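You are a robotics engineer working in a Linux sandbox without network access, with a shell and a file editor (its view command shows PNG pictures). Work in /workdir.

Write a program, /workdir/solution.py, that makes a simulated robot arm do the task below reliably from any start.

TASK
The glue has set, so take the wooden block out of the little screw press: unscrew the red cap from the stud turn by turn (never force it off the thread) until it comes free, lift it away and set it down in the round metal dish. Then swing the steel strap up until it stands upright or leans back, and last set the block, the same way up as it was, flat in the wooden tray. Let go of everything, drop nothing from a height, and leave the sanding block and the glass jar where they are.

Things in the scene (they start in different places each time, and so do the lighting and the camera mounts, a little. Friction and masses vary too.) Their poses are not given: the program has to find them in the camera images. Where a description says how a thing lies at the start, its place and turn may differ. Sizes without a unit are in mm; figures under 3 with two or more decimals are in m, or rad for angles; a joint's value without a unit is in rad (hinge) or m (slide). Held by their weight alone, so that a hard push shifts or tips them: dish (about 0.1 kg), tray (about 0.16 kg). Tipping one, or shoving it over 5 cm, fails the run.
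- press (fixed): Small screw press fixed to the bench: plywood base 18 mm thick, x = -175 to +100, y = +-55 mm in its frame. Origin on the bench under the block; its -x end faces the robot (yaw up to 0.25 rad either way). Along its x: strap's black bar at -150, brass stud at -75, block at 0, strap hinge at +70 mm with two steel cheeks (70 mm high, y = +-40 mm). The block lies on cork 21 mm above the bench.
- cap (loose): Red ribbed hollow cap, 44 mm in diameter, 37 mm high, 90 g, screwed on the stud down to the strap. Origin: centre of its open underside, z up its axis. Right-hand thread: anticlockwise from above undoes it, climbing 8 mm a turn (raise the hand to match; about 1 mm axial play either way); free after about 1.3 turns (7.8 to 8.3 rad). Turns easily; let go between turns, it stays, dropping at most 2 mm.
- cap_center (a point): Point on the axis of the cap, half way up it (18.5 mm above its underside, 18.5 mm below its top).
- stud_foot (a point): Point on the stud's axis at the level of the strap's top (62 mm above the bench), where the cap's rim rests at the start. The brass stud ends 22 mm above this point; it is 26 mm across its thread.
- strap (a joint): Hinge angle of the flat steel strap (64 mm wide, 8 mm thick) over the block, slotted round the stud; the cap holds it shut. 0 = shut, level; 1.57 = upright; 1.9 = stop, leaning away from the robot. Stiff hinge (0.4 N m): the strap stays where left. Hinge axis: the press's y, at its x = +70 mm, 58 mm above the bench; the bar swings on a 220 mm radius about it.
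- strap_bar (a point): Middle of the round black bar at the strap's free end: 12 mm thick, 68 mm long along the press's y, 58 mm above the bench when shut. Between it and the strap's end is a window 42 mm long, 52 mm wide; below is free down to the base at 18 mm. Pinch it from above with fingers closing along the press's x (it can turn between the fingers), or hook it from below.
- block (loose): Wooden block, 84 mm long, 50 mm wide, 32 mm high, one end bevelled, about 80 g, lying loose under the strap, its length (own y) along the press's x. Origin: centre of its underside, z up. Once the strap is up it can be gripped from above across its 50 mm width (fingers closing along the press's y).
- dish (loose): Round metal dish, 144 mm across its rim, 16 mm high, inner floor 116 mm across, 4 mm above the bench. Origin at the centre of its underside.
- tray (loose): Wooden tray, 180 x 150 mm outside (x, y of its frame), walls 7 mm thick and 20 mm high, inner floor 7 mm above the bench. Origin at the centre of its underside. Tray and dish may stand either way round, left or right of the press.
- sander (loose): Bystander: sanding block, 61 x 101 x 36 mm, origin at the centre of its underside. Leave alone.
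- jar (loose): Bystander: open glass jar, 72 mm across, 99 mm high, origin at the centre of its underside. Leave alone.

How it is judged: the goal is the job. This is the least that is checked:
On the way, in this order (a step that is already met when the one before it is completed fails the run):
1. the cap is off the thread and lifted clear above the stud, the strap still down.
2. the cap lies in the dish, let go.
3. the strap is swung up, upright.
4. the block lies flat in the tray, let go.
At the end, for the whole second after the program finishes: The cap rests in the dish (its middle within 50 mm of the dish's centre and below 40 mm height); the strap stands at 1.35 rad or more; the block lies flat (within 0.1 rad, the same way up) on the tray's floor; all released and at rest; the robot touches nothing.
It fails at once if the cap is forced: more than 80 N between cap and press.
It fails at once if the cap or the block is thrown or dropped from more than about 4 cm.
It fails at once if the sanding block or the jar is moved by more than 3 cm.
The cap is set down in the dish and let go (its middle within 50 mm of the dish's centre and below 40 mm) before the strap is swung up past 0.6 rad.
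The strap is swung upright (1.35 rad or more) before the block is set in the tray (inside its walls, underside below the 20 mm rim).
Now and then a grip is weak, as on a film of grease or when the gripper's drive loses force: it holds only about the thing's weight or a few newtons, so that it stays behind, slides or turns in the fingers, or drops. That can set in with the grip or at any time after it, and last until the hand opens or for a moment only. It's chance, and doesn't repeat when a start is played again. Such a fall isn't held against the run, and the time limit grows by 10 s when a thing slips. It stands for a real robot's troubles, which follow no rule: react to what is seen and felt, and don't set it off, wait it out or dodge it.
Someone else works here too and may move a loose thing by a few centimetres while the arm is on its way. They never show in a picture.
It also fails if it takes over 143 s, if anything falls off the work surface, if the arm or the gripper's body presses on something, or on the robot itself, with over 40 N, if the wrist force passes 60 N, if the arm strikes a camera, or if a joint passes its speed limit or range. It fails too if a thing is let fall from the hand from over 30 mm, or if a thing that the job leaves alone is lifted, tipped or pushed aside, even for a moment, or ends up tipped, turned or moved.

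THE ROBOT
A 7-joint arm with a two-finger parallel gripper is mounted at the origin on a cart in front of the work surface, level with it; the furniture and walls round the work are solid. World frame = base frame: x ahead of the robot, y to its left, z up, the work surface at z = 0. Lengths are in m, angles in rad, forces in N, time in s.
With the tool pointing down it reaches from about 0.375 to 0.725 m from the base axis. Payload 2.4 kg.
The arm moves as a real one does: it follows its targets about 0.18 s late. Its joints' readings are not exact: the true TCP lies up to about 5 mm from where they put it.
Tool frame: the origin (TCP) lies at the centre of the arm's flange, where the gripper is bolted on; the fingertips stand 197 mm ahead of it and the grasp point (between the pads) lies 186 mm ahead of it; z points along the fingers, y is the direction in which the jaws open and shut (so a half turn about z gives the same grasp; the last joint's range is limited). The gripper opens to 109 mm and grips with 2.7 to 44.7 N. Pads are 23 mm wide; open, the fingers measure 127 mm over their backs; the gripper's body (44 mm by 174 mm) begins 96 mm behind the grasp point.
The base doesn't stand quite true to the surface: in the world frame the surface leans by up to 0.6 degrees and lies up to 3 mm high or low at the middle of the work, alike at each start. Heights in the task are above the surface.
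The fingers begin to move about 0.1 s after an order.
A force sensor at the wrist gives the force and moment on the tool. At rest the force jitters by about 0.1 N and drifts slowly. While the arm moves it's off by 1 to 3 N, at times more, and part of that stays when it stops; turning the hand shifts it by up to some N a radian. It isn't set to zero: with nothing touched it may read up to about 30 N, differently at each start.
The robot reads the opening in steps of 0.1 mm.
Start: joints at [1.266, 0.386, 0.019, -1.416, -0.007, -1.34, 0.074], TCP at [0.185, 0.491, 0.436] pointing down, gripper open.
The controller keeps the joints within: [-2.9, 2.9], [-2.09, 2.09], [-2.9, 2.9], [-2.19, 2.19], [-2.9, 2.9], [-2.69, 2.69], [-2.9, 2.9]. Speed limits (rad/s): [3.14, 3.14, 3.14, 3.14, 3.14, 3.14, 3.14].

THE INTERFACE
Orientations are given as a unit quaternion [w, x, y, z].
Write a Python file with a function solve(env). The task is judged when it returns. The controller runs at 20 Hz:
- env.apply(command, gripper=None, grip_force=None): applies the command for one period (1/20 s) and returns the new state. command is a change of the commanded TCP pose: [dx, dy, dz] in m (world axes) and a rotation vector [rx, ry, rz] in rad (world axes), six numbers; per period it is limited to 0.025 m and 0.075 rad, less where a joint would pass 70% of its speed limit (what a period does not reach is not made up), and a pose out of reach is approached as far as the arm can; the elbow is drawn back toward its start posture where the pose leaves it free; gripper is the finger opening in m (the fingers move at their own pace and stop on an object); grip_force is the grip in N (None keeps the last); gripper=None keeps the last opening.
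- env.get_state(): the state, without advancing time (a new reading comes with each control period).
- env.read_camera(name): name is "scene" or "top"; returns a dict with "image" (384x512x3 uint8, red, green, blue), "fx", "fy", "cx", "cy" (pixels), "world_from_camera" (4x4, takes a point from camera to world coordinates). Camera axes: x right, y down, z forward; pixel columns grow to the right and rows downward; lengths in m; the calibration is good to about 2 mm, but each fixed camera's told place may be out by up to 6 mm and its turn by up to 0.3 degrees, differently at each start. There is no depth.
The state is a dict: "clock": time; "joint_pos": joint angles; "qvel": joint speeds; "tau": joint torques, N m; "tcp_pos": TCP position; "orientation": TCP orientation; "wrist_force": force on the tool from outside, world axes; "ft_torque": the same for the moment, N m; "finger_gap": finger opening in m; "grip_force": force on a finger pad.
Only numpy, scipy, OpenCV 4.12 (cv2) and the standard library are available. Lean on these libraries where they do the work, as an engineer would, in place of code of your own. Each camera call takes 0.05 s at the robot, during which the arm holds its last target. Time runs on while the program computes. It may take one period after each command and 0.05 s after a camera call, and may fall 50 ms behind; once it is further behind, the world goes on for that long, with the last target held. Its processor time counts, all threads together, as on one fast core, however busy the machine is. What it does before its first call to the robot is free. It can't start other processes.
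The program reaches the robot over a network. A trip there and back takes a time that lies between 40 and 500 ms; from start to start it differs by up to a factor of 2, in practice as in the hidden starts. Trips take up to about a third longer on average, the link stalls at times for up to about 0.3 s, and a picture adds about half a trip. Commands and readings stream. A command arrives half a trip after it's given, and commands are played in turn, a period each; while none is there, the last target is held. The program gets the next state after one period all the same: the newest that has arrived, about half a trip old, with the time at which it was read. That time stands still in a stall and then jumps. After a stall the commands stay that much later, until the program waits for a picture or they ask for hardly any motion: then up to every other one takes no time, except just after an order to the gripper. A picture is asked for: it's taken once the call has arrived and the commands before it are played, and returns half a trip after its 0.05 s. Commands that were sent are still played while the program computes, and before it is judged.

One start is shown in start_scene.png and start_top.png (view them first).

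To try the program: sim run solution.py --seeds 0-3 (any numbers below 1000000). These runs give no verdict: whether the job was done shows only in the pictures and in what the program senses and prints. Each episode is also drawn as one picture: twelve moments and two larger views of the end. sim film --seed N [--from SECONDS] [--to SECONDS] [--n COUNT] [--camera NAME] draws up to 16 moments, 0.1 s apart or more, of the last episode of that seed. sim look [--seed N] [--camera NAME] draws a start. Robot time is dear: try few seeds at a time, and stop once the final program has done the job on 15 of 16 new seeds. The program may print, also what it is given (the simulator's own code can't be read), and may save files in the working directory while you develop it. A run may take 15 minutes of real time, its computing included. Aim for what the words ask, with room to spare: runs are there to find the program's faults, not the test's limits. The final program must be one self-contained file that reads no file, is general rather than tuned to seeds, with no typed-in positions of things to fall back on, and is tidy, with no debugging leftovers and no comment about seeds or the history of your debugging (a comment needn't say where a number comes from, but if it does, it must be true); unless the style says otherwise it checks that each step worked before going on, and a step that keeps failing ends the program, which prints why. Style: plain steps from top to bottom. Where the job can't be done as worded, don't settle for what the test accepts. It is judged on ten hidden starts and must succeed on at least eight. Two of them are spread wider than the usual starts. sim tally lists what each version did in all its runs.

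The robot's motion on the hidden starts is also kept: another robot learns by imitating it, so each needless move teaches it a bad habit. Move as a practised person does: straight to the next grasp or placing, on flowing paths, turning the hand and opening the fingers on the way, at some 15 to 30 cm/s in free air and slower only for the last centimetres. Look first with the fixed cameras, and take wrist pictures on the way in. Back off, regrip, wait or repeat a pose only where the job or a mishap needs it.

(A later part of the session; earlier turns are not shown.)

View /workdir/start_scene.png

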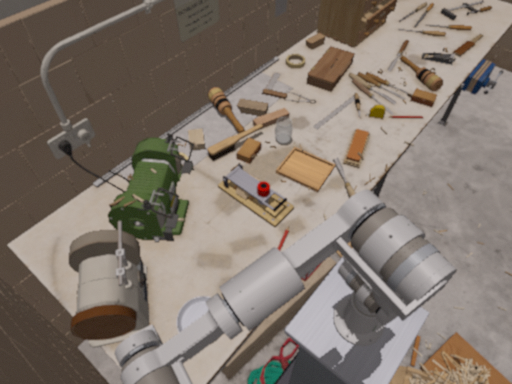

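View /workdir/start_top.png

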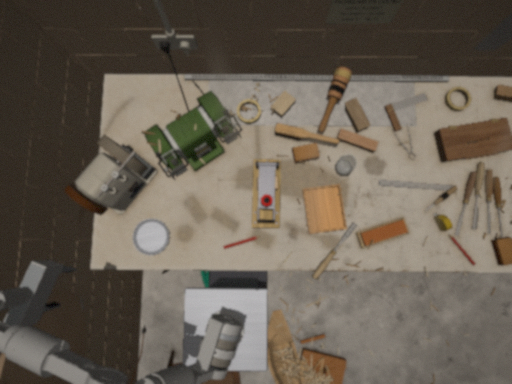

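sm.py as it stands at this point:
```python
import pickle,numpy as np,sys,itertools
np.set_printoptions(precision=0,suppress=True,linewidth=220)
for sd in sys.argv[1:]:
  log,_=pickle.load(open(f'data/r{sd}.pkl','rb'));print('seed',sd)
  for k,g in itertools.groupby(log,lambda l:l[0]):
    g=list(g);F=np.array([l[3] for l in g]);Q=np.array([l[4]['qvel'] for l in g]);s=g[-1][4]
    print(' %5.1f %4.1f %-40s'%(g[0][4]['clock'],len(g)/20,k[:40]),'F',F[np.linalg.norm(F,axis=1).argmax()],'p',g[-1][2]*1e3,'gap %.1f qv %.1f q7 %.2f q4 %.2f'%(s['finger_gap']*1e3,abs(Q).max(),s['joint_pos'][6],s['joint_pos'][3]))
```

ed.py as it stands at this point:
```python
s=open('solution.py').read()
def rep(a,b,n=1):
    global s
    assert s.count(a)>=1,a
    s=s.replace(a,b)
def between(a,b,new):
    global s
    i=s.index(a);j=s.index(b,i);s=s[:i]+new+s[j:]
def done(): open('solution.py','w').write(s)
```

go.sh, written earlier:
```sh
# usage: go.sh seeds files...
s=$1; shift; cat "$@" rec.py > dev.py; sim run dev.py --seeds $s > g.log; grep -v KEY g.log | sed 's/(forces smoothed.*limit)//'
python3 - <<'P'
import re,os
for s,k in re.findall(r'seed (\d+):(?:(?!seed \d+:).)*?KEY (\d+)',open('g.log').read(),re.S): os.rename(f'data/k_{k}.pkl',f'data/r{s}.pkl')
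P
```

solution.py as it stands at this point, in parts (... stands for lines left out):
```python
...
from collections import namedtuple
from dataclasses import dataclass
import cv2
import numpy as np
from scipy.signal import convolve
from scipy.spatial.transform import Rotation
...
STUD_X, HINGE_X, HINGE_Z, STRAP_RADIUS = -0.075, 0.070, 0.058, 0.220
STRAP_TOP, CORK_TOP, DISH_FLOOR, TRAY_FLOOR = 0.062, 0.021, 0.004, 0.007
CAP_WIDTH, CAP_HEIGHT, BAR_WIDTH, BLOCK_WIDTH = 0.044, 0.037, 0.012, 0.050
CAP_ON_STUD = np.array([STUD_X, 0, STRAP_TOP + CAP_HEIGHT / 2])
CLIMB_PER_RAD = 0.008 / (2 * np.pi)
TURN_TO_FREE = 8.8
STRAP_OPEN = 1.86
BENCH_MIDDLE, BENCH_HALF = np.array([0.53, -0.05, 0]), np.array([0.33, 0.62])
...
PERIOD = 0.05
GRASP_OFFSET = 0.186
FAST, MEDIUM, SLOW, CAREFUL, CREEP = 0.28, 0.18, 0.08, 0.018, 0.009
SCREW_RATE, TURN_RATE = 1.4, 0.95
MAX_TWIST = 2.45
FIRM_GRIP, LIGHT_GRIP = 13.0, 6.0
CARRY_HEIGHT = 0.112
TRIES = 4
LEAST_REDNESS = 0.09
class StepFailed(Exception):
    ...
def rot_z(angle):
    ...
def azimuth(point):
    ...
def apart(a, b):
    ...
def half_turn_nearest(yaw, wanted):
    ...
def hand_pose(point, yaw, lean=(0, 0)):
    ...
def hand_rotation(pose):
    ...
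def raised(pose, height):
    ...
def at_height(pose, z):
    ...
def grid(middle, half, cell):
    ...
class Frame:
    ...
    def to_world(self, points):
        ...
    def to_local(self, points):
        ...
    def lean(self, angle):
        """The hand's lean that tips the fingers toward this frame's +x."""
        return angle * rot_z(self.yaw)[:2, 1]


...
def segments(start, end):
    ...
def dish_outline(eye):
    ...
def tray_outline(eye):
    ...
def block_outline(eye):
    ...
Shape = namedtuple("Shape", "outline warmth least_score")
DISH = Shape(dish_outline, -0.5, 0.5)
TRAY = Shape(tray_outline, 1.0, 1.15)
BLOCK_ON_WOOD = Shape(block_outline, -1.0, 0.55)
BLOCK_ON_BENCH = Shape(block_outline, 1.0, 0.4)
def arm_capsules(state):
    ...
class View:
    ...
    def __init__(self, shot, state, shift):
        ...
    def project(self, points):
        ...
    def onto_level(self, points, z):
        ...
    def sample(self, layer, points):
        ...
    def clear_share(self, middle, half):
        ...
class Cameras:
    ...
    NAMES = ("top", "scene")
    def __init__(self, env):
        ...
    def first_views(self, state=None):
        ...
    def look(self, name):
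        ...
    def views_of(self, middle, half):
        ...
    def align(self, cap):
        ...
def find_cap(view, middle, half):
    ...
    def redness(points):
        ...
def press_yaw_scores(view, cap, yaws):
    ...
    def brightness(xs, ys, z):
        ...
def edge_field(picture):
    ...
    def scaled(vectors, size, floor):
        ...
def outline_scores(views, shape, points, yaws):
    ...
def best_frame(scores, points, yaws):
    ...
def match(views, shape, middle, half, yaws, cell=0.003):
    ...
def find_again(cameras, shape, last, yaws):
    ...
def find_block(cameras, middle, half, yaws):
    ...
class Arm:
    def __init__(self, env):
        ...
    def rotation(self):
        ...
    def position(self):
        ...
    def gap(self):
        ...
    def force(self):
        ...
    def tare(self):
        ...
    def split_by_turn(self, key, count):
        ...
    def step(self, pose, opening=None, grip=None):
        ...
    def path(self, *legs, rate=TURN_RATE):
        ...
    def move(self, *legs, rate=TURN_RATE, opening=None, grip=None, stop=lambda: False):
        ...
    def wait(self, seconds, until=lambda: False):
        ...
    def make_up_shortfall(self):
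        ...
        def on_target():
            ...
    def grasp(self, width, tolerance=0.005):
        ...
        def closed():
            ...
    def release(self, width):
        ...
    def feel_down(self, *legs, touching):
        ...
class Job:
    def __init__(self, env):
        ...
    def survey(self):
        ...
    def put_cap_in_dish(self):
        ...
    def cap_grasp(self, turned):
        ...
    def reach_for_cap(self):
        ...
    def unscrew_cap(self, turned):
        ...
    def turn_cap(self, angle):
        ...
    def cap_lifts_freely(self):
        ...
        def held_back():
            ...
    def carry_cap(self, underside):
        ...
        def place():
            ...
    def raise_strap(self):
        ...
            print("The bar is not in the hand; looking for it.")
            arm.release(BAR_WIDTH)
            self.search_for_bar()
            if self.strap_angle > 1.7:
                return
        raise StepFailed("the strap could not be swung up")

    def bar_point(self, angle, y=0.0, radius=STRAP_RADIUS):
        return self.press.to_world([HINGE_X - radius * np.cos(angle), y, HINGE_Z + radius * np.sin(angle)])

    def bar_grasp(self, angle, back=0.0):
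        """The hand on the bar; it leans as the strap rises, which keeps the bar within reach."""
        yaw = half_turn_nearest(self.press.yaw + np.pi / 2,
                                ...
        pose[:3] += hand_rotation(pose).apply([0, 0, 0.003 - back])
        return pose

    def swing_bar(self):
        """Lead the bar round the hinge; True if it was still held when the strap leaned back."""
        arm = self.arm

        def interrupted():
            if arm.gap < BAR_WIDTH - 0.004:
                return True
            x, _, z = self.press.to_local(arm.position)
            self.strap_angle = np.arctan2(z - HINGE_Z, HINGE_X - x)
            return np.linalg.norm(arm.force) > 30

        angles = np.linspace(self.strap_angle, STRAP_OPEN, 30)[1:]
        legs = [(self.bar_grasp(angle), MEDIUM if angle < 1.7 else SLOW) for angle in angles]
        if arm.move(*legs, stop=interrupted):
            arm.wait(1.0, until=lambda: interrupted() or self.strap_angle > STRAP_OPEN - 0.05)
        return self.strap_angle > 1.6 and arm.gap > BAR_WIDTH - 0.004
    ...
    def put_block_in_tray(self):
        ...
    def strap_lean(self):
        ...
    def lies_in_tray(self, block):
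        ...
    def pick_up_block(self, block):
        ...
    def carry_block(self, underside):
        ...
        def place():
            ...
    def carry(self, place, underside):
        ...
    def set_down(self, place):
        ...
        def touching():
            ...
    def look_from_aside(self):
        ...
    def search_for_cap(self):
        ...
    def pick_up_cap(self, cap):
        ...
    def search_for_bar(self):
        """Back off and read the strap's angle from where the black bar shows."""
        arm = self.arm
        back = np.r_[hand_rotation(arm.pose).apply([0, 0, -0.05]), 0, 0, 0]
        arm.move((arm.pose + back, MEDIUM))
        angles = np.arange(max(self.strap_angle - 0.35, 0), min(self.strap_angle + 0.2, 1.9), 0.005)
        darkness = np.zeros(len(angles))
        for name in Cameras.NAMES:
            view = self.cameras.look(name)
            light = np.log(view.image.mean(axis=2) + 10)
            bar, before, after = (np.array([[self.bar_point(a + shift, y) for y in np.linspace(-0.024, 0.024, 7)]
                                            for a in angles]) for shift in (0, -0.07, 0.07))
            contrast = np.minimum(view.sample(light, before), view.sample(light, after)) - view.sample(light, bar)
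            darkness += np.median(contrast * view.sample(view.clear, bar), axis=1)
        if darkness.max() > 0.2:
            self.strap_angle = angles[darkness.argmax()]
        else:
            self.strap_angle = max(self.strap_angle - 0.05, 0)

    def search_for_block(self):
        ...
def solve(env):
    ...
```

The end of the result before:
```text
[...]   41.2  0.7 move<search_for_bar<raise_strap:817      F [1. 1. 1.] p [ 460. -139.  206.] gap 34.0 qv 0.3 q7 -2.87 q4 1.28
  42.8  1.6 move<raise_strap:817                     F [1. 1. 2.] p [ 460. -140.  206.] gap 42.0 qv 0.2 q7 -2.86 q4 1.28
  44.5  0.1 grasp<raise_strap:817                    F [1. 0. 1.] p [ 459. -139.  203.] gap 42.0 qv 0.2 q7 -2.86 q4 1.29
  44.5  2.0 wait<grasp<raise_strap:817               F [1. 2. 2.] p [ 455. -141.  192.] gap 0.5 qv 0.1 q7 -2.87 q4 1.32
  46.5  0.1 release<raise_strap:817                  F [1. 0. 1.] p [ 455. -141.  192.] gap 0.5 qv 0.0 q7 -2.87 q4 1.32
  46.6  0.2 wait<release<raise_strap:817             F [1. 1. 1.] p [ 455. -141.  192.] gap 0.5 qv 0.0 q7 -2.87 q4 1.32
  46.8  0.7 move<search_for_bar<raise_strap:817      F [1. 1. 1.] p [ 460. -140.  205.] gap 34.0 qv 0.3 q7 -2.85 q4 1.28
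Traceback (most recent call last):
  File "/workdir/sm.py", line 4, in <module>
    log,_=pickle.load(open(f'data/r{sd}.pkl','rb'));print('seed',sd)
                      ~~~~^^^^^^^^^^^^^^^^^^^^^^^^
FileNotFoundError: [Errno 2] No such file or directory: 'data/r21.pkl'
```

```bash
cd /workdir; sed -i 's/return angle \* rot_z(self.yaw)\[:2, 1\]/return -angle * rot_z(self.yaw)[:2, 1]/' solution.py; python3 - <<'E'
from solution import *
import pickle
print(hand_rotation(hand_pose([0,0,0],1.57,Frame(np.zeros(3),0).lean(.5))).apply([0,0,1]))
log,_=pickle.load(open('data/r20.pkl','rb'));S=[l[4] for l in log if l[4]['clock']<18.3]
y=np.unwrap([azimuth(Rotation.from_quat(s['orientation'],scalar_first=True).apply([1,0,0])) for s in S]);g=np.array([s['grip_force']>1 for s in S])
print((np.diff(y)*g[1:]).sum())
E
bash go.sh 20-21 solution.py dbg.py; python3 sm.py 20 21 | grep -v unscrew
```

```text
[ 4.79425539e-01  2.77555756e-17 -8.77582562e-01]
8.765205847999596
seed 20: ran (48.73 s, 0.47 s of it while the program computed)
  peaks : {'wrist_N': 30.59, 'joint_speed': 0.46}; upsets: ['dish was moved 26 mm at 2.8 s']
  printed:
    dish_ ['T'] [0.509 0.196] off [-21. 246.] yaw 0.00 score 0.83
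    tray_ ['T'] [ 0.465 -0.37 ] off [ -65. -320.] yaw -0.10 score 1.58
    dish_ ['S'] [0.488 0.22 ] off [-21.  24.] yaw 0.00 score 0.67
    The bar is not in the hand; looking for it.
    The bar is not in the hand; looking for it.
    The bar is not in the hand; looking for it.
    The bar is not in the hand; looking for it.
    Stopped: the strap could not be swung up.
seed 21: ran (52.25 s, 0.44 s of it while the program computed)
  peaks : {'wrist_N': 33.59, 'joint_speed': 0.42}
  printed:
    dish_ ['T'] [ 0.53  -0.383] off [   0. -333.] yaw 0.00 score 0.90
    tray_ ['T'] [0.405 0.195] off [-125.  245.] yaw 0.20 score 1.70
    dish_ ['S'] [ 0.521 -0.38 ] off [-9.  3.] yaw 0.00 score 0.61
    The bar is not in the hand; looking for it.
    The bar is not in the hand; looking for it.
    The bar is not in the hand; looking for it.
    The bar is not in the hand; looking for it.
    Stopped: the strap could not be swung up.
seed 20 drawn, picture: /workdir/pics/film_36_20.png
seed 21 drawn, picture: /workdir/pics/film_36_21.png
2 run
seed 20
   1.2  4.0 move<reach_for_cap<put_cap_in_dish:816   F [  6. -14.   0.] p [ 556. -151.  100.] gap 85.0 qv 1.0 q7 2.25 q4 -1.40
  18.3  2.5 move<carry<carry_cap<put_cap_in_dish:816 F [ 2. -1. -3.] p [504. 181.  97.] gap 43.5 qv 1.3 q7 0.04 q4 -1.64
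  21.3  1.6 move<feel_down<set_down<carry_cap<put_ca F [-0.  0.  4.] p [480. 215.  28.] gap 43.5 qv 0.2 q7 0.08 q4 -1.74
  22.8  0.1 feel_down<set_down<carry_cap<put_cap_in_ F [-0.  0.  7.] p [480. 215.  28.] gap 43.5 qv 0.0 q7 0.07 q4 -1.74
  22.9  0.1 release<set_down<carry_cap<put_cap_in_di F [-1. -0. 10.] p [480. 215.  28.] gap 43.5 qv 0.0 q7 0.07 q4 -1.74
  22.9  0.2 wait<release<set_down<carry_cap<put_cap_ F [-2. -1. 16.] p [481. 215.  27.] gap 43.5 qv 0.0 q7 0.07 q4 -1.74
  23.1  3.2 move<raise_strap:817                     F [-2. -1. 17.] p [ 481. -147.   71.] gap 42.0 qv 1.4 q7 -1.77 q4 -1.78
  26.4  0.1 grasp<raise_strap:817                    F [1. 0. 1.] p [ 481. -147.   68.] gap 42.0 qv 0.2 q7 -1.77 q4 -1.79
  26.4  0.7 wait<grasp<raise_strap:817               F [-1.  2.  3.] p [ 479. -147.   56.] gap 11.8 qv 0.3 q7 -1.78 q4 -1.79
  27.1  1.6 move<swing_bar<raise_strap:817           F [-26.   7.  18.] p [ 530. -147.  203.] gap 11.8 qv 0.3 q7 -1.83 q4 -1.63
  28.6  0.1 release<raise_strap:817                  F [-24.   7.  19.] p [ 537. -148.  210.] gap 11.8 qv 0.4 q7 -1.83 q4 -1.62
  28.7  0.2 wait<release<raise_strap:817             F [-23.   7.  19.] p [ 572. -148.  239.] gap 11.8 qv 0.4 q7 -1.83 q4 -1.54
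  28.9  0.7 move<search_for_bar<raise_strap:817      F [-8.  2.  8.] p [ 598. -144.  266.] gap 34.0 qv 0.4 q7 -1.82 q4 -1.46
  30.4  1.9 move<raise_strap:817                     F [-1.  1.  2.] p [ 522. -147.  202.] gap 42.0 qv 0.4 q7 -1.85 q4 -1.65
  32.4  0.1 grasp<raise_strap:817                    F [-1.  0.  1.] p [ 522. -147.  198.] gap 42.0 qv 0.2 q7 -1.85 q4 -1.65
  32.4  2.0 wait<grasp<raise_strap:817               F [-1.  1.  2.] p [ 524. -147.  187.] gap 0.5 qv 0.1 q7 -1.85 q4 -1.66
  34.4  0.1 release<raise_strap:817                  F [-1.  0.  1.] p [ 524. -147.  187.] gap 0.5 qv 0.0 q7 -1.85 q4 -1.66
  34.5  0.2 wait<release<raise_strap:817             F [-1.  1.  1.] p [ 525. -147.  187.] gap 0.5 qv 0.0 q7 -1.85 q4 -1.66
  34.7  0.7 move<search_for_bar<raise_strap:817      F [-1.  1.  1.] p [ 522. -146.  201.] gap 34.0 qv 0.3 q7 -1.85 q4 -1.64
  36.2  1.6 move<raise_strap:817                     F [-0.  1.  2.] p [ 522. -147.  203.] gap 42.0 qv 0.2 q7 -1.85 q4 -1.64
  37.9  0.1 grasp<raise_strap:817                    F [-0.  1.  1.] p [ 523. -147.  199.] gap 42.0 qv 0.2 q7 -1.85 q4 -1.64
  38.0  2.0 wait<grasp<raise_strap:817               F [-1.  1.  1.] p [ 525. -147.  188.] gap 0.5 qv 0.1 q7 -1.86 q4 -1.66
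  40.0  0.1 release<raise_strap:817                  F [-1.  1.  1.] p [ 525. -147.  188.] gap 0.5 qv 0.0 q7 -1.86 q4 -1.66
  40.0  0.2 wait<release<raise_strap:817             F [-1.  1.  1.] p [ 525. -147.  188.] gap 0.5 qv 0.0 q7 -1.86 q4 -1.66
  40.2  0.7 move<search_for_bar<raise_strap:817      F [-0.  1.  1.] p [ 522. -146.  202.] gap 34.0 qv 0.3 q7 -1.86 q4 -1.64
  41.8  1.6 move<raise_strap:817                     F [-2.  1.  1.] p [ 522. -147.  202.] gap 42.0 qv 0.2 q7 -1.85 q4 -1.64
  43.4  0.1 grasp<raise_strap:817                    F [-1.  1.  1.] p [ 522. -147.  198.] gap 42.0 qv 0.2 q7 -1.86 q4 -1.65
  43.5  2.0 wait<grasp<raise_strap:817               F [0. 1. 1.] p [ 525. -147.  187.] gap 0.5 qv 0.1 q7 -1.86 q4 -1.66
  45.5  0.1 release<raise_strap:817                  F [-0.  0.  1.] p [ 525. -147.  187.] gap 0.5 qv 0.0 q7 -1.86 q4 -1.66
  45.5  0.2 wait<release<raise_strap:817             F [-0.  1.  1.] p [ 525. -147.  187.] gap 0.5 qv 0.0 q7 -1.86 q4 -1.66
  45.7  0.7 move<search_for_bar<raise_strap:817      F [-2.  0.  0.] p [ 521. -145.  200.] gap 34.0 qv 0.3 q7 -1.86 q4 -1.64
seed 21
   1.4  4.0 move<reach_for_cap<put_cap_in_dish:816   F [-5. -3.  1.] p [ 546. -127.  108.] gap 85.0 qv 0.9 q7 2.24 q4 -1.44
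  18.6  3.5 move<carry<carry_cap<put_cap_in_dish:816 F [ 4. -1. -1.] p [ 527. -358.  106.] gap 43.9 qv 0.8 q7 -0.01 q4 -1.24
  22.7  1.8 move<feel_down<set_down<carry_cap<put_ca F [-1.  1.  5.] p [ 513. -375.   25.] gap 43.9 qv 0.2 q7 0.02 q4 -1.34
  24.5  0.1 feel_down<set_down<carry_cap<put_cap_in_ F [-1.  2.  8.] p [ 513. -375.   25.] gap 43.9 qv 0.0 q7 0.02 q4 -1.34
  24.6  0.1 release<set_down<carry_cap<put_cap_in_di F [-2.  2. 10.] p [ 513. -375.   25.] gap 43.9 qv 0.0 q7 0.02 q4 -1.34
  24.6  0.2 wait<release<set_down<carry_cap<put_cap_ F [-3.  2. 17.] p [ 514. -376.   24.] gap 43.9 qv 0.0 q7 0.03 q4 -1.34
  24.8  4.1 move<raise_strap:817                     F [-3.  3. 21.] p [ 467. -114.   77.] gap 42.0 qv 0.7 q7 -1.42 q4 -1.87
  28.9  0.1 grasp<raise_strap:817                    F [0. 0. 1.] p [ 467. -114.   74.] gap 42.0 qv 0.2 q7 -1.43 q4 -1.87
  28.9  0.7 wait<grasp<raise_strap:817               F [-0. -1.  2.] p [ 465. -114.   56.] gap 11.8 qv 0.5 q7 -1.45 q4 -1.88
  29.6  1.6 move<swing_bar<raise_strap:817           F [-27.   9.  17.] p [ 511. -125.  198.] gap 11.8 qv 0.3 q7 -1.51 q4 -1.72
  31.3  0.1 release<raise_strap:817                  F [-27.   9.  23.] p [ 518. -127.  206.] gap 11.8 qv 0.4 q7 -1.51 q4 -1.70
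  31.3  0.2 wait<release<raise_strap:817             F [-21.   7.  19.] p [ 553. -134.  236.] gap 11.8 qv 0.4 q7 -1.51 q4 -1.62
  31.5  0.7 move<search_for_bar<raise_strap:817      F [-6.  1.  6.] p [ 592. -138.  262.] gap 34.0 qv 0.4 q7 -1.52 q4 -1.52
  33.3  1.9 move<raise_strap:817                     F [1. 2. 1.] p [ 525. -126.  231.] gap 42.0 qv 0.3 q7 -1.53 q4 -1.66
  35.2  0.1 grasp<raise_strap:817                    F [0. 0. 1.] p [ 526. -126.  228.] gap 42.0 qv 0.2 q7 -1.53 q4 -1.66
  35.2  2.0 wait<grasp<raise_strap:817               F [ 0. -0.  1.] p [ 530. -127.  211.] gap 0.5 qv 0.2 q7 -1.54 q4 -1.68
  37.2  0.1 release<raise_strap:817                  F [0. 0. 1.] p [ 530. -127.  211.] gap 0.5 qv 0.0 q7 -1.54 q4 -1.68
  37.3  0.2 wait<release<raise_strap:817             F [1. 0. 1.] p [ 530. -127.  211.] gap 0.5 qv 0.0 q7 -1.54 q4 -1.68
  37.5  0.7 move<search_for_bar<raise_strap:817      F [1. 0. 1.] p [ 527. -127.  217.] gap 34.0 qv 0.2 q7 -1.54 q4 -1.67
  39.3  1.6 move<raise_strap:817                     F [ 1. -0.  1.] p [ 518. -125.  223.] gap 42.0 qv 0.2 q7 -1.55 q4 -1.67
  41.0  0.1 grasp<raise_strap:817                    F [ 0. -0.  1.] p [ 519. -125.  219.] gap 42.0 qv 0.2 q7 -1.55 q4 -1.67
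  41.0  2.0 wait<grasp<raise_strap:817               F [1. 1. 1.] p [ 522. -126.  203.] gap 0.5 qv 0.2 q7 -1.55 q4 -1.69
  43.0  0.1 release<raise_strap:817                  F [ 1. -0.  1.] p [ 522. -126.  203.] gap 0.5 qv 0.0 q7 -1.55 q4 -1.69
  43.0  0.2 wait<release<raise_strap:817             F [ 1. -0.  1.] p [ 522. -126.  203.] gap 0.5 qv 0.0 q7 -1.55 q4 -1.69
  43.2  0.7 move<search_for_bar<raise_strap:817      F [ 1. -0.  1.] p [ 520. -125.  207.] gap 34.0 qv 0.2 q7 -1.55 q4 -1.69
  45.0  1.6 move<raise_strap:817                     F [ 1. -0.  1.] p [ 511. -123.  215.] gap 42.0 qv 0.2 q7 -1.55 q4 -1.69
  46.7  0.1 grasp<raise_strap:817                    F [ 1. -0.  1.] p [ 512. -123.  211.] gap 42.0 qv 0.2 q7 -1.55 q4 -1.69
  46.7  2.0 wait<grasp<raise_strap:817               F [1. 0. 1.] p [ 515. -124.  194.] gap 0.5 qv 0.2 q7 -1.55 q4 -1.71
  48.7  0.1 release<raise_strap:817                  F [ 0. -0.  1.] p [ 515. -124.  194.] gap 0.5 qv 0.0 q7 -1.55 q4 -1.71
  48.8  0.2 wait<release<raise_strap:817             F [ 1. -0.  1.] p [ 515. -124.  194.] gap 0.5 qv 0.0 q7 -1.55 q4 -1.71
  49.0  0.7 move<search_for_bar<raise_strap:817      F [ 1. -1.  1.] p [ 513. -124.  199.] gap 34.0 qv 0.2 q7 -1.55 q4 -1.70
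```

```bash
cd /workdir; cat > sw.py <<'E'
import pickle,numpy as np,sys
from solution import *
for sd in sys.argv[1:]:
  log,_=pickle.load(open(f'data/r{sd}.pkl','rb'));I=[i for i,l in enumerate(log) if 'swing' in l[0] or l[0]=='move:153']
  P=np.array([log[i][1][:3]-hand_rotation(log[i][1]).apply([0,0,.003]) if len(log[i][1])==6 else log[i][1][:3] for i in I])
  y=azimuth(P[-1]-P[0]);f=Frame(P[0]+rot_z(y)@[.22,0,0],y);print(sd,y)
  for l in log[I[0]-4:I[-1]+14:3]:
    s=l[4];R=Rotation.from_quat(s['orientation'],scalar_first=True);p=f.to_local(l[2]-R.apply([0,0,.003]));a=np.arctan2(p[2],-p[0]);F=l[3]@rot_z(y)
    print('%.2f a %.2f dr %.1f y %.1f  Fr %.1f Ft %.1f Fy %.1f gap %.1f %.1f'%(s['clock'],a,np.hypot(p[0],p[2])*1e3-220,p[1]*1e3,F@[-np.cos(a),0,np.sin(a)],F@[np.sin(a),0,np.cos(a)],F[1],s['finger_gap']*1e3,s['grip_force']))
E
python3 sw.py 20 21
```

```text
20 0.012000000000000446
26.87 a 0.00 dr -0.8 y 0.4  Fr -0.3 Ft 1.3 Fy 0.5 gap 21.2 0.0
27.02 a 0.00 dr 0.7 y 0.6  Fr 1.2 Ft 3.2 Fy 0.8 gap 11.8 13.0
27.17 a 0.00 dr 0.7 y 0.6  Fr 1.8 Ft 4.6 Fy 1.0 gap 11.8 13.0
27.32 a 0.00 dr 0.6 y 0.6  Fr 2.8 Ft 5.3 Fy 1.3 gap 11.8 13.0
27.47 a 0.00 dr 0.6 y 0.6  Fr 3.4 Ft 3.3 Fy 1.5 gap 11.8 13.0
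27.62 a 0.02 dr 0.7 y 0.5  Fr 3.3 Ft -2.7 Fy 1.7 gap 11.8 13.0
27.77 a 0.10 dr 0.9 y 0.4  Fr 6.0 Ft -2.3 Fy 2.1 gap 11.8 13.0
27.92 a 0.21 dr 1.5 y 0.3  Fr 7.4 Ft -2.7 Fy 2.8 gap 11.8 13.0
28.07 a 0.33 dr 2.3 y 0.1  Fr 10.1 Ft -2.2 Fy 3.6 gap 11.8 13.0
28.22 a 0.44 dr 3.3 y -0.1  Fr 11.9 Ft -1.8 Fy 4.3 gap 11.8 13.0
28.37 a 0.56 dr 4.4 y -0.3  Fr 17.4 Ft -2.1 Fy 6.5 gap 11.8 13.0
28.52 a 0.67 dr 5.5 y -0.4  Fr 27.5 Ft -3.8 Fy 6.9 gap 11.8 13.0
28.67 a 0.81 dr 5.1 y -1.3  Fr 29.6 Ft -3.0 Fy 7.2 gap 11.8 13.0
28.82 a 0.96 dr 4.4 y -1.5  Fr 14.5 Ft -3.4 Fy 3.1 gap 11.8 13.0
28.97 a 1.07 dr 3.5 y -1.5  Fr 4.2 Ft -1.4 Fy 0.9 gap 13.4 1.3
29.12 a 1.11 dr 2.0 y -1.2  Fr 1.7 Ft -0.6 Fy 1.1 gap 30.9 0.0
21 -0.19999999999999982
29.46 a 0.00 dr -0.1 y 0.4  Fr -0.1 Ft 0.6 Fy 0.1 gap 24.9 0.0
29.61 a 0.00 dr 0.8 y 0.4  Fr 1.1 Ft 1.3 Fy 0.1 gap 11.8 13.0
29.76 a 0.00 dr 0.8 y 0.4  Fr 2.0 Ft 0.7 Fy 0.5 gap 11.8 13.0
29.91 a 0.00 dr 0.7 y 0.4  Fr 3.1 Ft 0.5 Fy 0.3 gap 11.8 13.0
30.06 a 0.00 dr 0.7 y 0.4  Fr 4.1 Ft -0.1 Fy 0.5 gap 11.8 13.0
30.20 a 0.00 dr 0.7 y 0.3  Fr 4.2 Ft -2.6 Fy 0.2 gap 11.8 13.0
30.35 a 0.05 dr 0.8 y 0.3  Fr 5.3 Ft -3.6 Fy 0.1 gap 11.8 13.0
30.51 a 0.15 dr 1.1 y 0.1  Fr 7.1 Ft -2.8 Fy 0.6 gap 11.8 13.0
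30.65 a 0.26 dr 1.7 y -0.1  Fr 10.6 Ft -2.1 Fy 0.2 gap 11.8 13.0
30.79 a 0.37 dr 2.4 y -0.3  Fr 12.7 Ft -3.0 Fy 1.2 gap 11.8 13.0
30.96 a 0.50 dr 3.5 y -0.5  Fr 18.0 Ft -2.9 Fy 1.5 gap 11.8 13.0
31.10 a 0.61 dr 4.4 y -0.7  Fr 24.9 Ft -3.3 Fy 3.0 gap 11.8 13.0
31.26 a 0.74 dr 5.0 y -1.1  Fr 36.0 Ft -2.1 Fy 3.5 gap 11.8 13.0
31.40 a 0.89 dr 3.4 y -1.6  Fr 18.9 Ft -2.0 Fy 0.8 gap 11.8 13.0
31.54 a 1.01 dr 2.6 y -1.8  Fr 5.4 Ft -1.9 Fy 0.2 gap 11.8 13.0
31.71 a 1.12 dr 2.1 y -1.9  Fr 1.8 Ft -0.3 Fy -0.2 gap 15.8 1.1
31.86 a 1.15 dr 1.2 y -0.4  Fr 1.2 Ft 1.6 Fy -0.2 gap 32.1 0.0
```

```bash
cd /workdir; python3 - <<'E'
from ed import *
between("    def bar_point","    # Step 3",'''    def bar_point(self, angle, y=0.0):
        return self.press.to_world([HINGE_X, y, HINGE_Z]) + STRAP_RADIUS * self.along_strap(angle)

    def along_strap(self, angle):
        return rot_z(self.press.yaw) @ [-np.cos(angle), 0, np.sin(angle)]

    def bar_grasp(self, angle, back=0.0):
        """The hand on the bar; it leans as the strap rises, which keeps the bar within reach."""
        yaw = half_turn_nearest(self.press.yaw + np.pi / 2, azimuth(self.bar_point(0)) + 0.8)
        pose = hand_pose(self.bar_point(angle), yaw, self.press.lean(0.42 * angle))
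        # The bar starts deep in the fingers and rolls toward their tips as it turns.
        pose[:3] += hand_rotation(pose).apply([0, 0, 0.005 - 0.003 * angle - back])
        return pose

    def swing_bar(self):
        """Lead the bar round the hinge, giving way along the strap; True if it got all the way."""
        arm, give = self.arm, 0.0

        def interrupted():
            if arm.gap < BAR_WIDTH - 0.004:
                return True
            x, _, z = self.press.to_local(arm.position)
            self.strap_angle = np.arctan2(z - HINGE_Z, HINGE_X - x)
            return np.linalg.norm(arm.force) > 32

        angles = np.linspace(self.strap_angle, STRAP_OPEN, 30)[1:]
        for pose in arm.path(*[(self.bar_grasp(a), 0.15 if a < 1.7 else SLOW) for a in angles]):
            outward = self.along_strap(self.strap_angle)
            pushed_out = (arm.position - self.bar_grasp(self.strap_angle)[:3]) @ outward
            give = np.clip(give + 0.15 * (pushed_out - give) + 2.5e-5 * arm.force @ outward, -0.012, 0.012)
            spoke = pose[:3] - self.press.to_world([HINGE_X, 0, HINGE_Z])
            arm.step(pose + np.r_[give * spoke / STRAP_RADIUS, 0, 0, 0])
            if interrupted():
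                break
        for _ in range(20):
            interrupted()
            if np.linalg.norm(arm.position - arm.pose[:3]) < 0.01:
                break
            arm.step(arm.pose)
        return self.strap_angle > 1.6 and arm.gap > BAR_WIDTH - 0.004

''')
rep('''        def interrupted():
            if arm.gap < BAR_WIDTH - 0.004:
                return True
            x, _, z = self.press.to_local(arm.position)
            self.strap_angle = np.arctan2(z - HINGE_Z, HINGE_X - x)
            return np.linalg.norm(arm.force) > 32
''','''        def follow_bar():
            """Note the strap's angle for as long as the bar is held."""
            held = arm.gap > BAR_WIDTH - 0.004
            if held:
                x, _, z = self.press.to_local(arm.position)
                self.strap_angle = np.arctan2(z - HINGE_Z, HINGE_X - x)
            return held
''')
between("            if interrupted():","    # Step 3",'''            if not follow_bar() or np.linalg.norm(arm.force) > 32:
                break
        arm.wait(1.0, until=lambda: not follow_bar() or np.linalg.norm(arm.position - arm.pose[:3]) < 0.008)
        return follow_bar() and self.strap_angle > 1.6

''')
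rep("self.strap_angle - 0.35, 0), min(self.strap_angle + 0.2, 1.9)","self.strap_angle - 0.4, 0), min(self.strap_angle + 0.4, 1.9)")
done()
E
bash go.sh 20-21 solution.py dbg.py; python3 sm.py 20 21 | grep -v put_cap; python3 sw.py 20 21
```

```text
seed 20: ran (43.29 s, 0.55 s of it while the program computed)
  peaks : {'wrist_N': 17.25, 'joint_speed': 0.46}; upsets: ['dish was moved 26 mm at 2.8 s']
  printed:
    dish_ ['T'] [0.509 0.196] off [-21. 246.] yaw 0.00 score 0.83
    tray_ ['T'] [ 0.465 -0.37 ] off [ -65. -320.] yaw -0.10 score 1.58
    dish_ ['S'] [0.488 0.22 ] off [-21.  24.] yaw 0.00 score 0.66
    block ['S'] [ 0.63  -0.146] off [0. 0.] yaw 0.01 score 0.89
    tray_ ['S'] [ 0.462 -0.352] off [-3. 18.] yaw -0.10 score 1.40
    block ['S'] [ 0.455 -0.351] off [3. 0.] yaw -1.67 score 1.31
    Done: the cap is in the dish, the strap is up and the block is in the tray.
seed 21: ran (52.48 s, 0.73 s of it while the program computed)
  peaks : {'wrist_N': 18.57, 'joint_speed': 0.44}
  printed:
    dish_ ['T'] [ 0.53  -0.383] off [   0. -333.] yaw 0.00 score 0.90
    tray_ ['T'] [0.405 0.195] off [-125.  245.] yaw 0.20 score 1.70
    dish_ ['S'] [ 0.524 -0.38 ] off [-6.  3.] yaw 0.00 score 0.63
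    The cap is not in the hand; looking for it.
    dish_ ['T', 'S'] [ 0.524 -0.386] off [ 0. -6.] yaw 0.00 score 0.86
    tray_ ['T', 'S'] [0.396 0.195] off [-9.  0.] yaw 0.20 score 1.56
    block ['S'] [ 0.616 -0.142] off [3. 3.] yaw -0.20 score 0.92
    tray_ ['S'] [0.393 0.198] off [-3.  3.] yaw 0.20 score 1.64
    block ['S'] [0.383 0.202] off [0. 6.] yaw -1.37 score 0.86
    Done: the cap is in the dish, the strap is up and the block is in the tray.
seed 20 drawn, picture: /workdir/pics/film_38_20.png
seed 21 drawn, picture: /workdir/pics/film_38_21.png
2 run
seed 20
  17.5  0.8 move<cap_lifts_freely<unscrew_cap<put_ca F [3. 0. 3.] p [ 553. -148.   99.] gap 43.8 qv 1.2 q7 -1.65 q4 -1.60
  21.2  1.6 move<feel_down<set_down<carry_cap<put_ca F [-1.  0.  3.] p [480. 215.  28.] gap 43.5 qv 0.2 q7 0.08 q4 -1.74
  23.0  3.2 move<raise_strap:827                     F [-3. -1. 17.] p [ 481. -147.   70.] gap 42.0 qv 1.4 q7 -1.77 q4 -1.78
  26.3  0.1 grasp<raise_strap:827                    F [-1.  0.  1.] p [ 481. -147.   66.] gap 42.0 qv 0.2 q7 -1.77 q4 -1.79
  26.3  0.7 wait<grasp<raise_strap:827               F [-1.  0.  3.] p [ 479. -147.   54.] gap 11.8 qv 0.3 q7 -1.78 q4 -1.80
  27.0  3.4 swing_bar<raise_strap:827                F [-16.   5.  10.] p [ 745. -145.  278.] gap 10.5 qv 0.3 q7 -1.92 q4 -1.46
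  30.4  0.2 wait<swing_bar<raise_strap:827           F [ -7.  -2. -10.] p [ 758. -145.  274.] gap 10.0 qv 0.2 q7 -1.93 q4 -1.46
  30.6  0.1 release<raise_strap:827                  F [ -7.  -2. -10.] p [ 759. -145.  274.] gap 9.9 qv 0.1 q7 -1.93 q4 -1.46
  30.6  0.2 wait<release<raise_strap:827             F [-15.  -1.  -5.] p [ 761. -145.  273.] gap 9.9 qv 0.1 q7 -1.93 q4 -1.46
  30.8  1.6 move<put_block_in_tray:828               F [-16.  -1.  -5.] p [ 629. -144.  182.] gap 34.0 qv 0.9 q7 -1.79 q4 -1.42
  32.9  0.6 move<pick_up_block<put_block_in_tray:828 F [0. 0. 1.] p [ 626. -146.  112.] gap 57.1 qv 0.1 q7 -1.76 q4 -1.39
  33.5  0.8 move<feel_down<pick_up_block<put_block_i F [-0.  0. -1.] p [ 631. -149.   61.] gap 74.0 qv 0.2 q7 -1.77 q4 -1.42
  34.3  0.1 grasp<pick_up_block<put_block_in_tray:82 F [-0. -0. -0.] p [ 631. -149.   57.] gap 74.0 qv 0.1 q7 -1.77 q4 -1.42
  34.4  0.6 wait<grasp<pick_up_block<put_block_in_tr F [-0. -1. -0.] p [ 631. -149.   43.] gap 51.3 qv 0.1 q7 -1.77 q4 -1.43
  35.0  3.2 move<carry<carry_block<put_block_in_tray F [ 2. -0. -3.] p [ 465. -359.   96.] gap 51.3 qv 0.7 q7 -0.63 q4 -1.42
  38.7  1.6 move<feel_down<set_down<carry_block<put_ F [-0.  1.  4.] p [ 453. -352.   30.] gap 51.3 qv 0.2 q7 -0.58 q4 -1.55
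  40.3  0.1 feel_down<set_down<carry_block<put_block F [-1.  2.  7.] p [ 453. -352.   29.] gap 51.3 qv 0.1 q7 -0.58 q4 -1.55
  40.4  0.1 release<set_down<carry_block<put_block_i F [-1.  2. 10.] p [ 453. -352.   29.] gap 51.1 qv 0.1 q7 -0.57 q4 -1.55
  40.4  0.2 wait<release<set_down<carry_block<put_bl F [-1.  2. 10.] p [ 453. -352.   28.] gap 50.8 qv 0.0 q7 -0.57 q4 -1.55
  40.6  0.8 move<carry_block<put_block_in_tray:828   F [-1.  2.  9.] p [ 452. -351.   93.] gap 73.2 qv 0.6 q7 -0.54 q4 -1.50
seed 21
  17.8  0.8 move<cap_lifts_freely<unscrew_cap<put_ca F [ 1. -1.  3.] p [ 538. -132.   97.] gap 43.8 qv 1.3 q7 -1.64 q4 -1.67
  18.5  0.1 wait<cap_lifts_freely<unscrew_cap<put_ca F [ 1. -1.  1.] p [ 538. -132.  100.] gap 43.8 qv 0.2 q7 -1.65 q4 -1.66
  22.7  2.9 move<feel_down<set_down<carry_cap<put_ca F [-0.  0.  2.] p [ 516. -375.   15.] gap 42.8 qv 0.1 q7 0.05 q4 -1.35
  27.8  2.0 move<look_from_aside<search_for_cap<put_ F [-0.  1.  2.] p [ 194. -424.  214.] gap 70.0 qv 0.5 q7 0.05 q4 -1.63
  31.1  4.5 move<raise_strap:827                     F [-2.  0. -1.] p [ 467. -115.   75.] gap 42.0 qv 0.5 q7 -1.42 q4 -1.87
  35.6  0.1 grasp<raise_strap:827                    F [0. 1. 0.] p [ 467. -115.   72.] gap 42.0 qv 0.2 q7 -1.42 q4 -1.88
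  35.6  0.7 wait<grasp<raise_strap:827               F [ 0.  1. -0.] p [ 465. -114.   54.] gap 11.8 qv 0.5 q7 -1.44 q4 -1.89
  36.3  3.4 swing_bar<raise_strap:827                F [-15.   6.   9.] p [ 719. -169.  278.] gap 11.1 qv 0.3 q7 -1.50 q4 -1.54
  39.7  0.3 wait<swing_bar<raise_strap:827           F [-3. -3. -6.] p [ 738. -173.  273.] gap 10.6 qv 0.2 q7 -1.50 q4 -1.53
  40.0  0.1 release<raise_strap:827                  F [-3. -4. -6.] p [ 740. -173.  273.] gap 10.6 qv 0.1 q7 -1.50 q4 -1.53
  40.1  0.2 wait<release<raise_strap:827             F [-3. -4. -6.] p [ 742. -173.  272.] gap 10.6 qv 0.1 q7 -1.51 q4 -1.53
  40.3  1.6 move<put_block_in_tray:828               F [-6. -3. -4.] p [ 615. -143.  203.] gap 34.0 qv 1.0 q7 -1.53 q4 -1.49
  42.5  0.6 move<pick_up_block<put_block_in_tray:828 F [ 0. -1. -0.] p [ 607. -143.  115.] gap 45.2 qv 0.1 q7 -1.53 q4 -1.45
  43.0  0.8 move<feel_down<pick_up_block<put_block_i F [ 1. -0.  1.] p [ 616. -145.   66.] gap 74.0 qv 0.2 q7 -1.53 q4 -1.47
  43.9  0.1 grasp<pick_up_block<put_block_in_tray:82 F [-0. -0. -1.] p [ 616. -145.   64.] gap 74.0 qv 0.2 q7 -1.53 q4 -1.48
  43.9  0.7 wait<grasp<pick_up_block<put_block_in_tr F [ 1. -0.  1.] p [ 616. -145.   43.] gap 51.1 qv 0.2 q7 -1.53 q4 -1.49
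  44.6  2.8 move<carry<carry_block<put_block_in_tray F [ 3. -1. -2.] p [400. 178. 105.] gap 51.1 qv 1.4 q7 0.20 q4 -1.89
  48.0  1.4 move<feel_down<set_down<carry_block<put_ F [-0.  1.  4.] p [384. 196.  32.] gap 51.1 qv 0.1 q7 0.25 q4 -1.98
  49.4  0.1 feel_down<set_down<carry_block<put_block F [-0.  0.  6.] p [384. 196.  32.] gap 51.1 qv 0.0 q7 0.25 q4 -1.98
  49.4  0.1 release<set_down<carry_block<put_block_i F [ 0.  1. 10.] p [384. 196.  32.] gap 51.1 qv 0.0 q7 0.25 q4 -1.98
  49.5  0.2 wait<release<set_down<carry_block<put_bl F [-1. -0. 12.] p [384. 197.  31.] gap 50.9 qv 0.0 q7 0.25 q4 -1.99
  49.7  0.8 move<carry_block<put_block_in_tray:828   F [-1.  1. 11.] p [385. 194.  77.] gap 73.1 qv 0.6 q7 0.27 q4 -1.94
20 0.012000000000000456
26.76 a 0.01 dr -0.9 y 0.4  Fr 0.1 Ft 1.1 Fy 0.1 gap 22.5 0.0
26.92 a 0.00 dr 0.5 y 0.6  Fr 1.4 Ft 3.2 Fy 0.3 gap 11.8 13.0
27.07 a 0.00 dr 0.5 y 0.6  Fr 2.1 Ft 4.6 Fy 0.6 gap 11.8 13.0
27.22 a 0.00 dr 0.5 y 0.6  Fr 3.3 Ft 5.3 Fy 1.1 gap 11.8 13.0
27.37 a 0.00 dr 0.5 y 0.6  Fr 3.8 Ft 4.3 Fy 1.2 gap 11.8 13.0
27.51 a 0.01 dr 0.5 y 0.5  Fr 4.5 Ft -2.5 Fy 2.3 gap 11.8 13.0
27.67 a 0.08 dr 0.7 y 0.4  Fr 7.7 Ft -2.0 Fy 2.2 gap 11.8 13.0
27.82 a 0.18 dr 1.2 y 0.3  Fr 7.3 Ft -2.3 Fy 2.4 gap 11.8 13.0
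27.97 a 0.27 dr 1.9 y 0.2  Fr 5.6 Ft -3.0 Fy 1.6 gap 11.8 13.0
28.12 a 0.37 dr 2.8 y 0.1  Fr 6.1 Ft -1.6 Fy 1.3 gap 11.8 13.0
28.27 a 0.47 dr 3.7 y -0.1  Fr 8.0 Ft -2.5 Fy 2.2 gap 11.8 13.0
28.41 a 0.56 dr 4.8 y -0.3  Fr 11.1 Ft -2.7 Fy 4.3 gap 11.8 13.0
28.57 a 0.67 dr 6.0 y -0.4  Fr 16.1 Ft -3.3 Fy 4.0 gap 11.8 13.0
28.72 a 0.77 dr 7.0 y -0.5  Fr 16.9 Ft -1.9 Fy 4.7 gap 11.8 13.0
28.87 a 0.88 dr 6.6 y -0.6  Fr 7.4 Ft -3.5 Fy 1.3 gap 11.8 13.0
29.02 a 0.99 dr 7.5 y -0.7  Fr -1.7 Ft -4.1 Fy 1.6 gap 11.8 13.0
29.17 a 1.09 dr 8.5 y -0.8  Fr -5.7 Ft -3.9 Fy -0.0 gap 11.8 13.0
29.32 a 1.19 dr 9.2 y -0.9  Fr -4.7 Ft -3.3 Fy -0.3 gap 11.8 13.0
29.47 a 1.29 dr 9.7 y -1.0  Fr -3.6 Ft -4.0 Fy -0.4 gap 11.8 13.0
29.62 a 1.39 dr 10.0 y -1.0  Fr -4.3 Ft -5.1 Fy -0.2 gap 11.8 13.0
29.77 a 1.49 dr 9.9 y -1.1  Fr -2.9 Ft -5.8 Fy 0.4 gap 11.6 13.0
29.91 a 1.58 dr 9.6 y -1.1  Fr -4.6 Ft -4.7 Fy -0.2 gap 11.5 12.9
30.07 a 1.66 dr 9.0 y -1.2  Fr -6.0 Ft -5.1 Fy 0.2 gap 11.1 12.5
30.22 a 1.72 dr 8.4 y -1.1  Fr -8.0 Ft -5.0 Fy -0.5 gap 10.8 11.8
30.37 a 1.78 dr 7.8 y -1.1  Fr -9.1 Ft -4.3 Fy -2.4 gap 10.4 11.2
30.52 a 1.82 dr 7.2 y -1.1  Fr -10.7 Ft -4.2 Fy -2.6 gap 10.0 10.7
30.67 a 1.84 dr 6.9 y -1.1  Fr -9.0 Ft -9.5 Fy -1.8 gap 9.9 11.9
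30.82 a 1.84 dr 6.9 y -1.1  Fr -9.0 Ft -13.5 Fy -1.2 gap 9.9 12.7
30.96 a 1.84 dr 9.2 y -1.2  Fr -6.1 Ft -8.9 Fy -0.4 gap 16.0 4.0
31.11 a 1.85 dr 16.2 y -0.2  Fr -0.6 Ft -3.0 Fy 0.4 gap 32.2 0.1
21 -0.19999999999999984
36.11 a 0.00 dr -0.3 y 0.5  Fr 0.2 Ft -0.2 Fy 0.1 gap 27.2 0.0
36.27 a 0.00 dr 0.7 y 0.4  Fr -0.1 Ft -0.7 Fy 0.4 gap 11.8 13.0
36.42 a 0.00 dr 0.7 y 0.4  Fr 1.0 Ft -1.0 Fy 0.2 gap 11.8 13.0
36.58 a 0.00 dr 0.6 y 0.4  Fr 1.9 Ft -1.0 Fy 0.5 gap 11.8 13.0
36.73 a 0.00 dr 0.6 y 0.3  Fr 3.1 Ft -1.6 Fy 0.4 gap 11.8 13.0
36.88 a 0.00 dr 0.6 y 0.3  Fr 2.8 Ft -3.2 Fy 0.2 gap 11.8 13.0
37.02 a 0.05 dr 0.7 y 0.2  Fr 6.3 Ft -3.8 Fy 1.4 gap 11.8 13.0
37.17 a 0.13 dr 0.9 y 0.1  Fr 7.8 Ft -2.4 Fy 0.7 gap 11.8 13.0
37.33 a 0.22 dr 1.4 y -0.0  Fr 7.6 Ft -3.6 Fy 0.7 gap 11.8 13.0
37.47 a 0.32 dr 2.1 y -0.2  Fr 6.0 Ft -3.5 Fy 0.8 gap 11.8 13.0
37.62 a 0.42 dr 3.0 y -0.4  Fr 7.6 Ft -3.4 Fy 0.1 gap 11.8 13.0
37.77 a 0.52 dr 4.0 y -0.6  Fr 10.6 Ft -3.6 Fy 1.3 gap 11.8 13.0
37.92 a 0.62 dr 5.0 y -0.8  Fr 14.0 Ft -2.5 Fy 2.0 gap 11.8 13.0
38.07 a 0.71 dr 6.0 y -0.9  Fr 17.8 Ft -3.3 Fy 2.9 gap 11.8 13.0
38.23 a 0.83 dr 5.8 y -1.2  Fr 10.6 Ft -2.3 Fy 0.9 gap 11.8 13.0
38.38 a 0.94 dr 6.1 y -1.4  Fr 2.2 Ft -1.2 Fy 2.1 gap 11.8 13.0
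38.52 a 1.04 dr 7.2 y -1.5  Fr -7.5 Ft -1.5 Fy -0.1 gap 11.8 13.0
38.67 a 1.14 dr 8.0 y -1.6  Fr -7.9 Ft -0.9 Fy -0.9 gap 11.8 13.0
38.83 a 1.24 dr 8.6 y -1.8  Fr -6.7 Ft -0.5 Fy -1.1 gap 11.8 13.0
38.97 a 1.34 dr 9.0 y -2.0  Fr -5.7 Ft -1.4 Fy -1.3 gap 11.8 13.0
39.12 a 1.44 dr 9.1 y -2.1  Fr -4.5 Ft -1.4 Fy -1.6 gap 11.8 13.0
39.27 a 1.54 dr 8.9 y -2.3  Fr -4.0 Ft -0.3 Fy -1.8 gap 11.8 13.0
39.42 a 1.63 dr 8.4 y -2.4  Fr -5.1 Ft -1.0 Fy -2.2 gap 11.6 13.2
39.58 a 1.70 dr 7.9 y -2.4  Fr -5.7 Ft -0.8 Fy -3.6 gap 11.4 12.7
39.73 a 1.75 dr 7.4 y -2.5  Fr -6.1 Ft -0.1 Fy -4.0 gap 11.1 12.4
39.87 a 1.80 dr 6.8 y -2.6  Fr -6.7 Ft -0.5 Fy -3.9 gap 10.9 12.1
40.02 a 1.83 dr 6.4 y -2.6  Fr -6.4 Ft -0.4 Fy -4.3 gap 10.6 11.9
40.17 a 1.84 dr 6.2 y -2.6  Fr -5.6 Ft -3.0 Fy -3.7 gap 10.6 12.3
40.33 a 1.84 dr 6.2 y -2.6  Fr -5.7 Ft -4.3 Fy -3.8 gap 10.6 12.5
40.47 a 1.84 dr 7.4 y -2.5  Fr -4.4 Ft -1.7 Fy -4.0 gap 13.9 2.9
40.62 a 1.86 dr 14.4 y 4.7  Fr 2.2 Ft 2.4 Fy 1.4 gap 31.8 0.0
```

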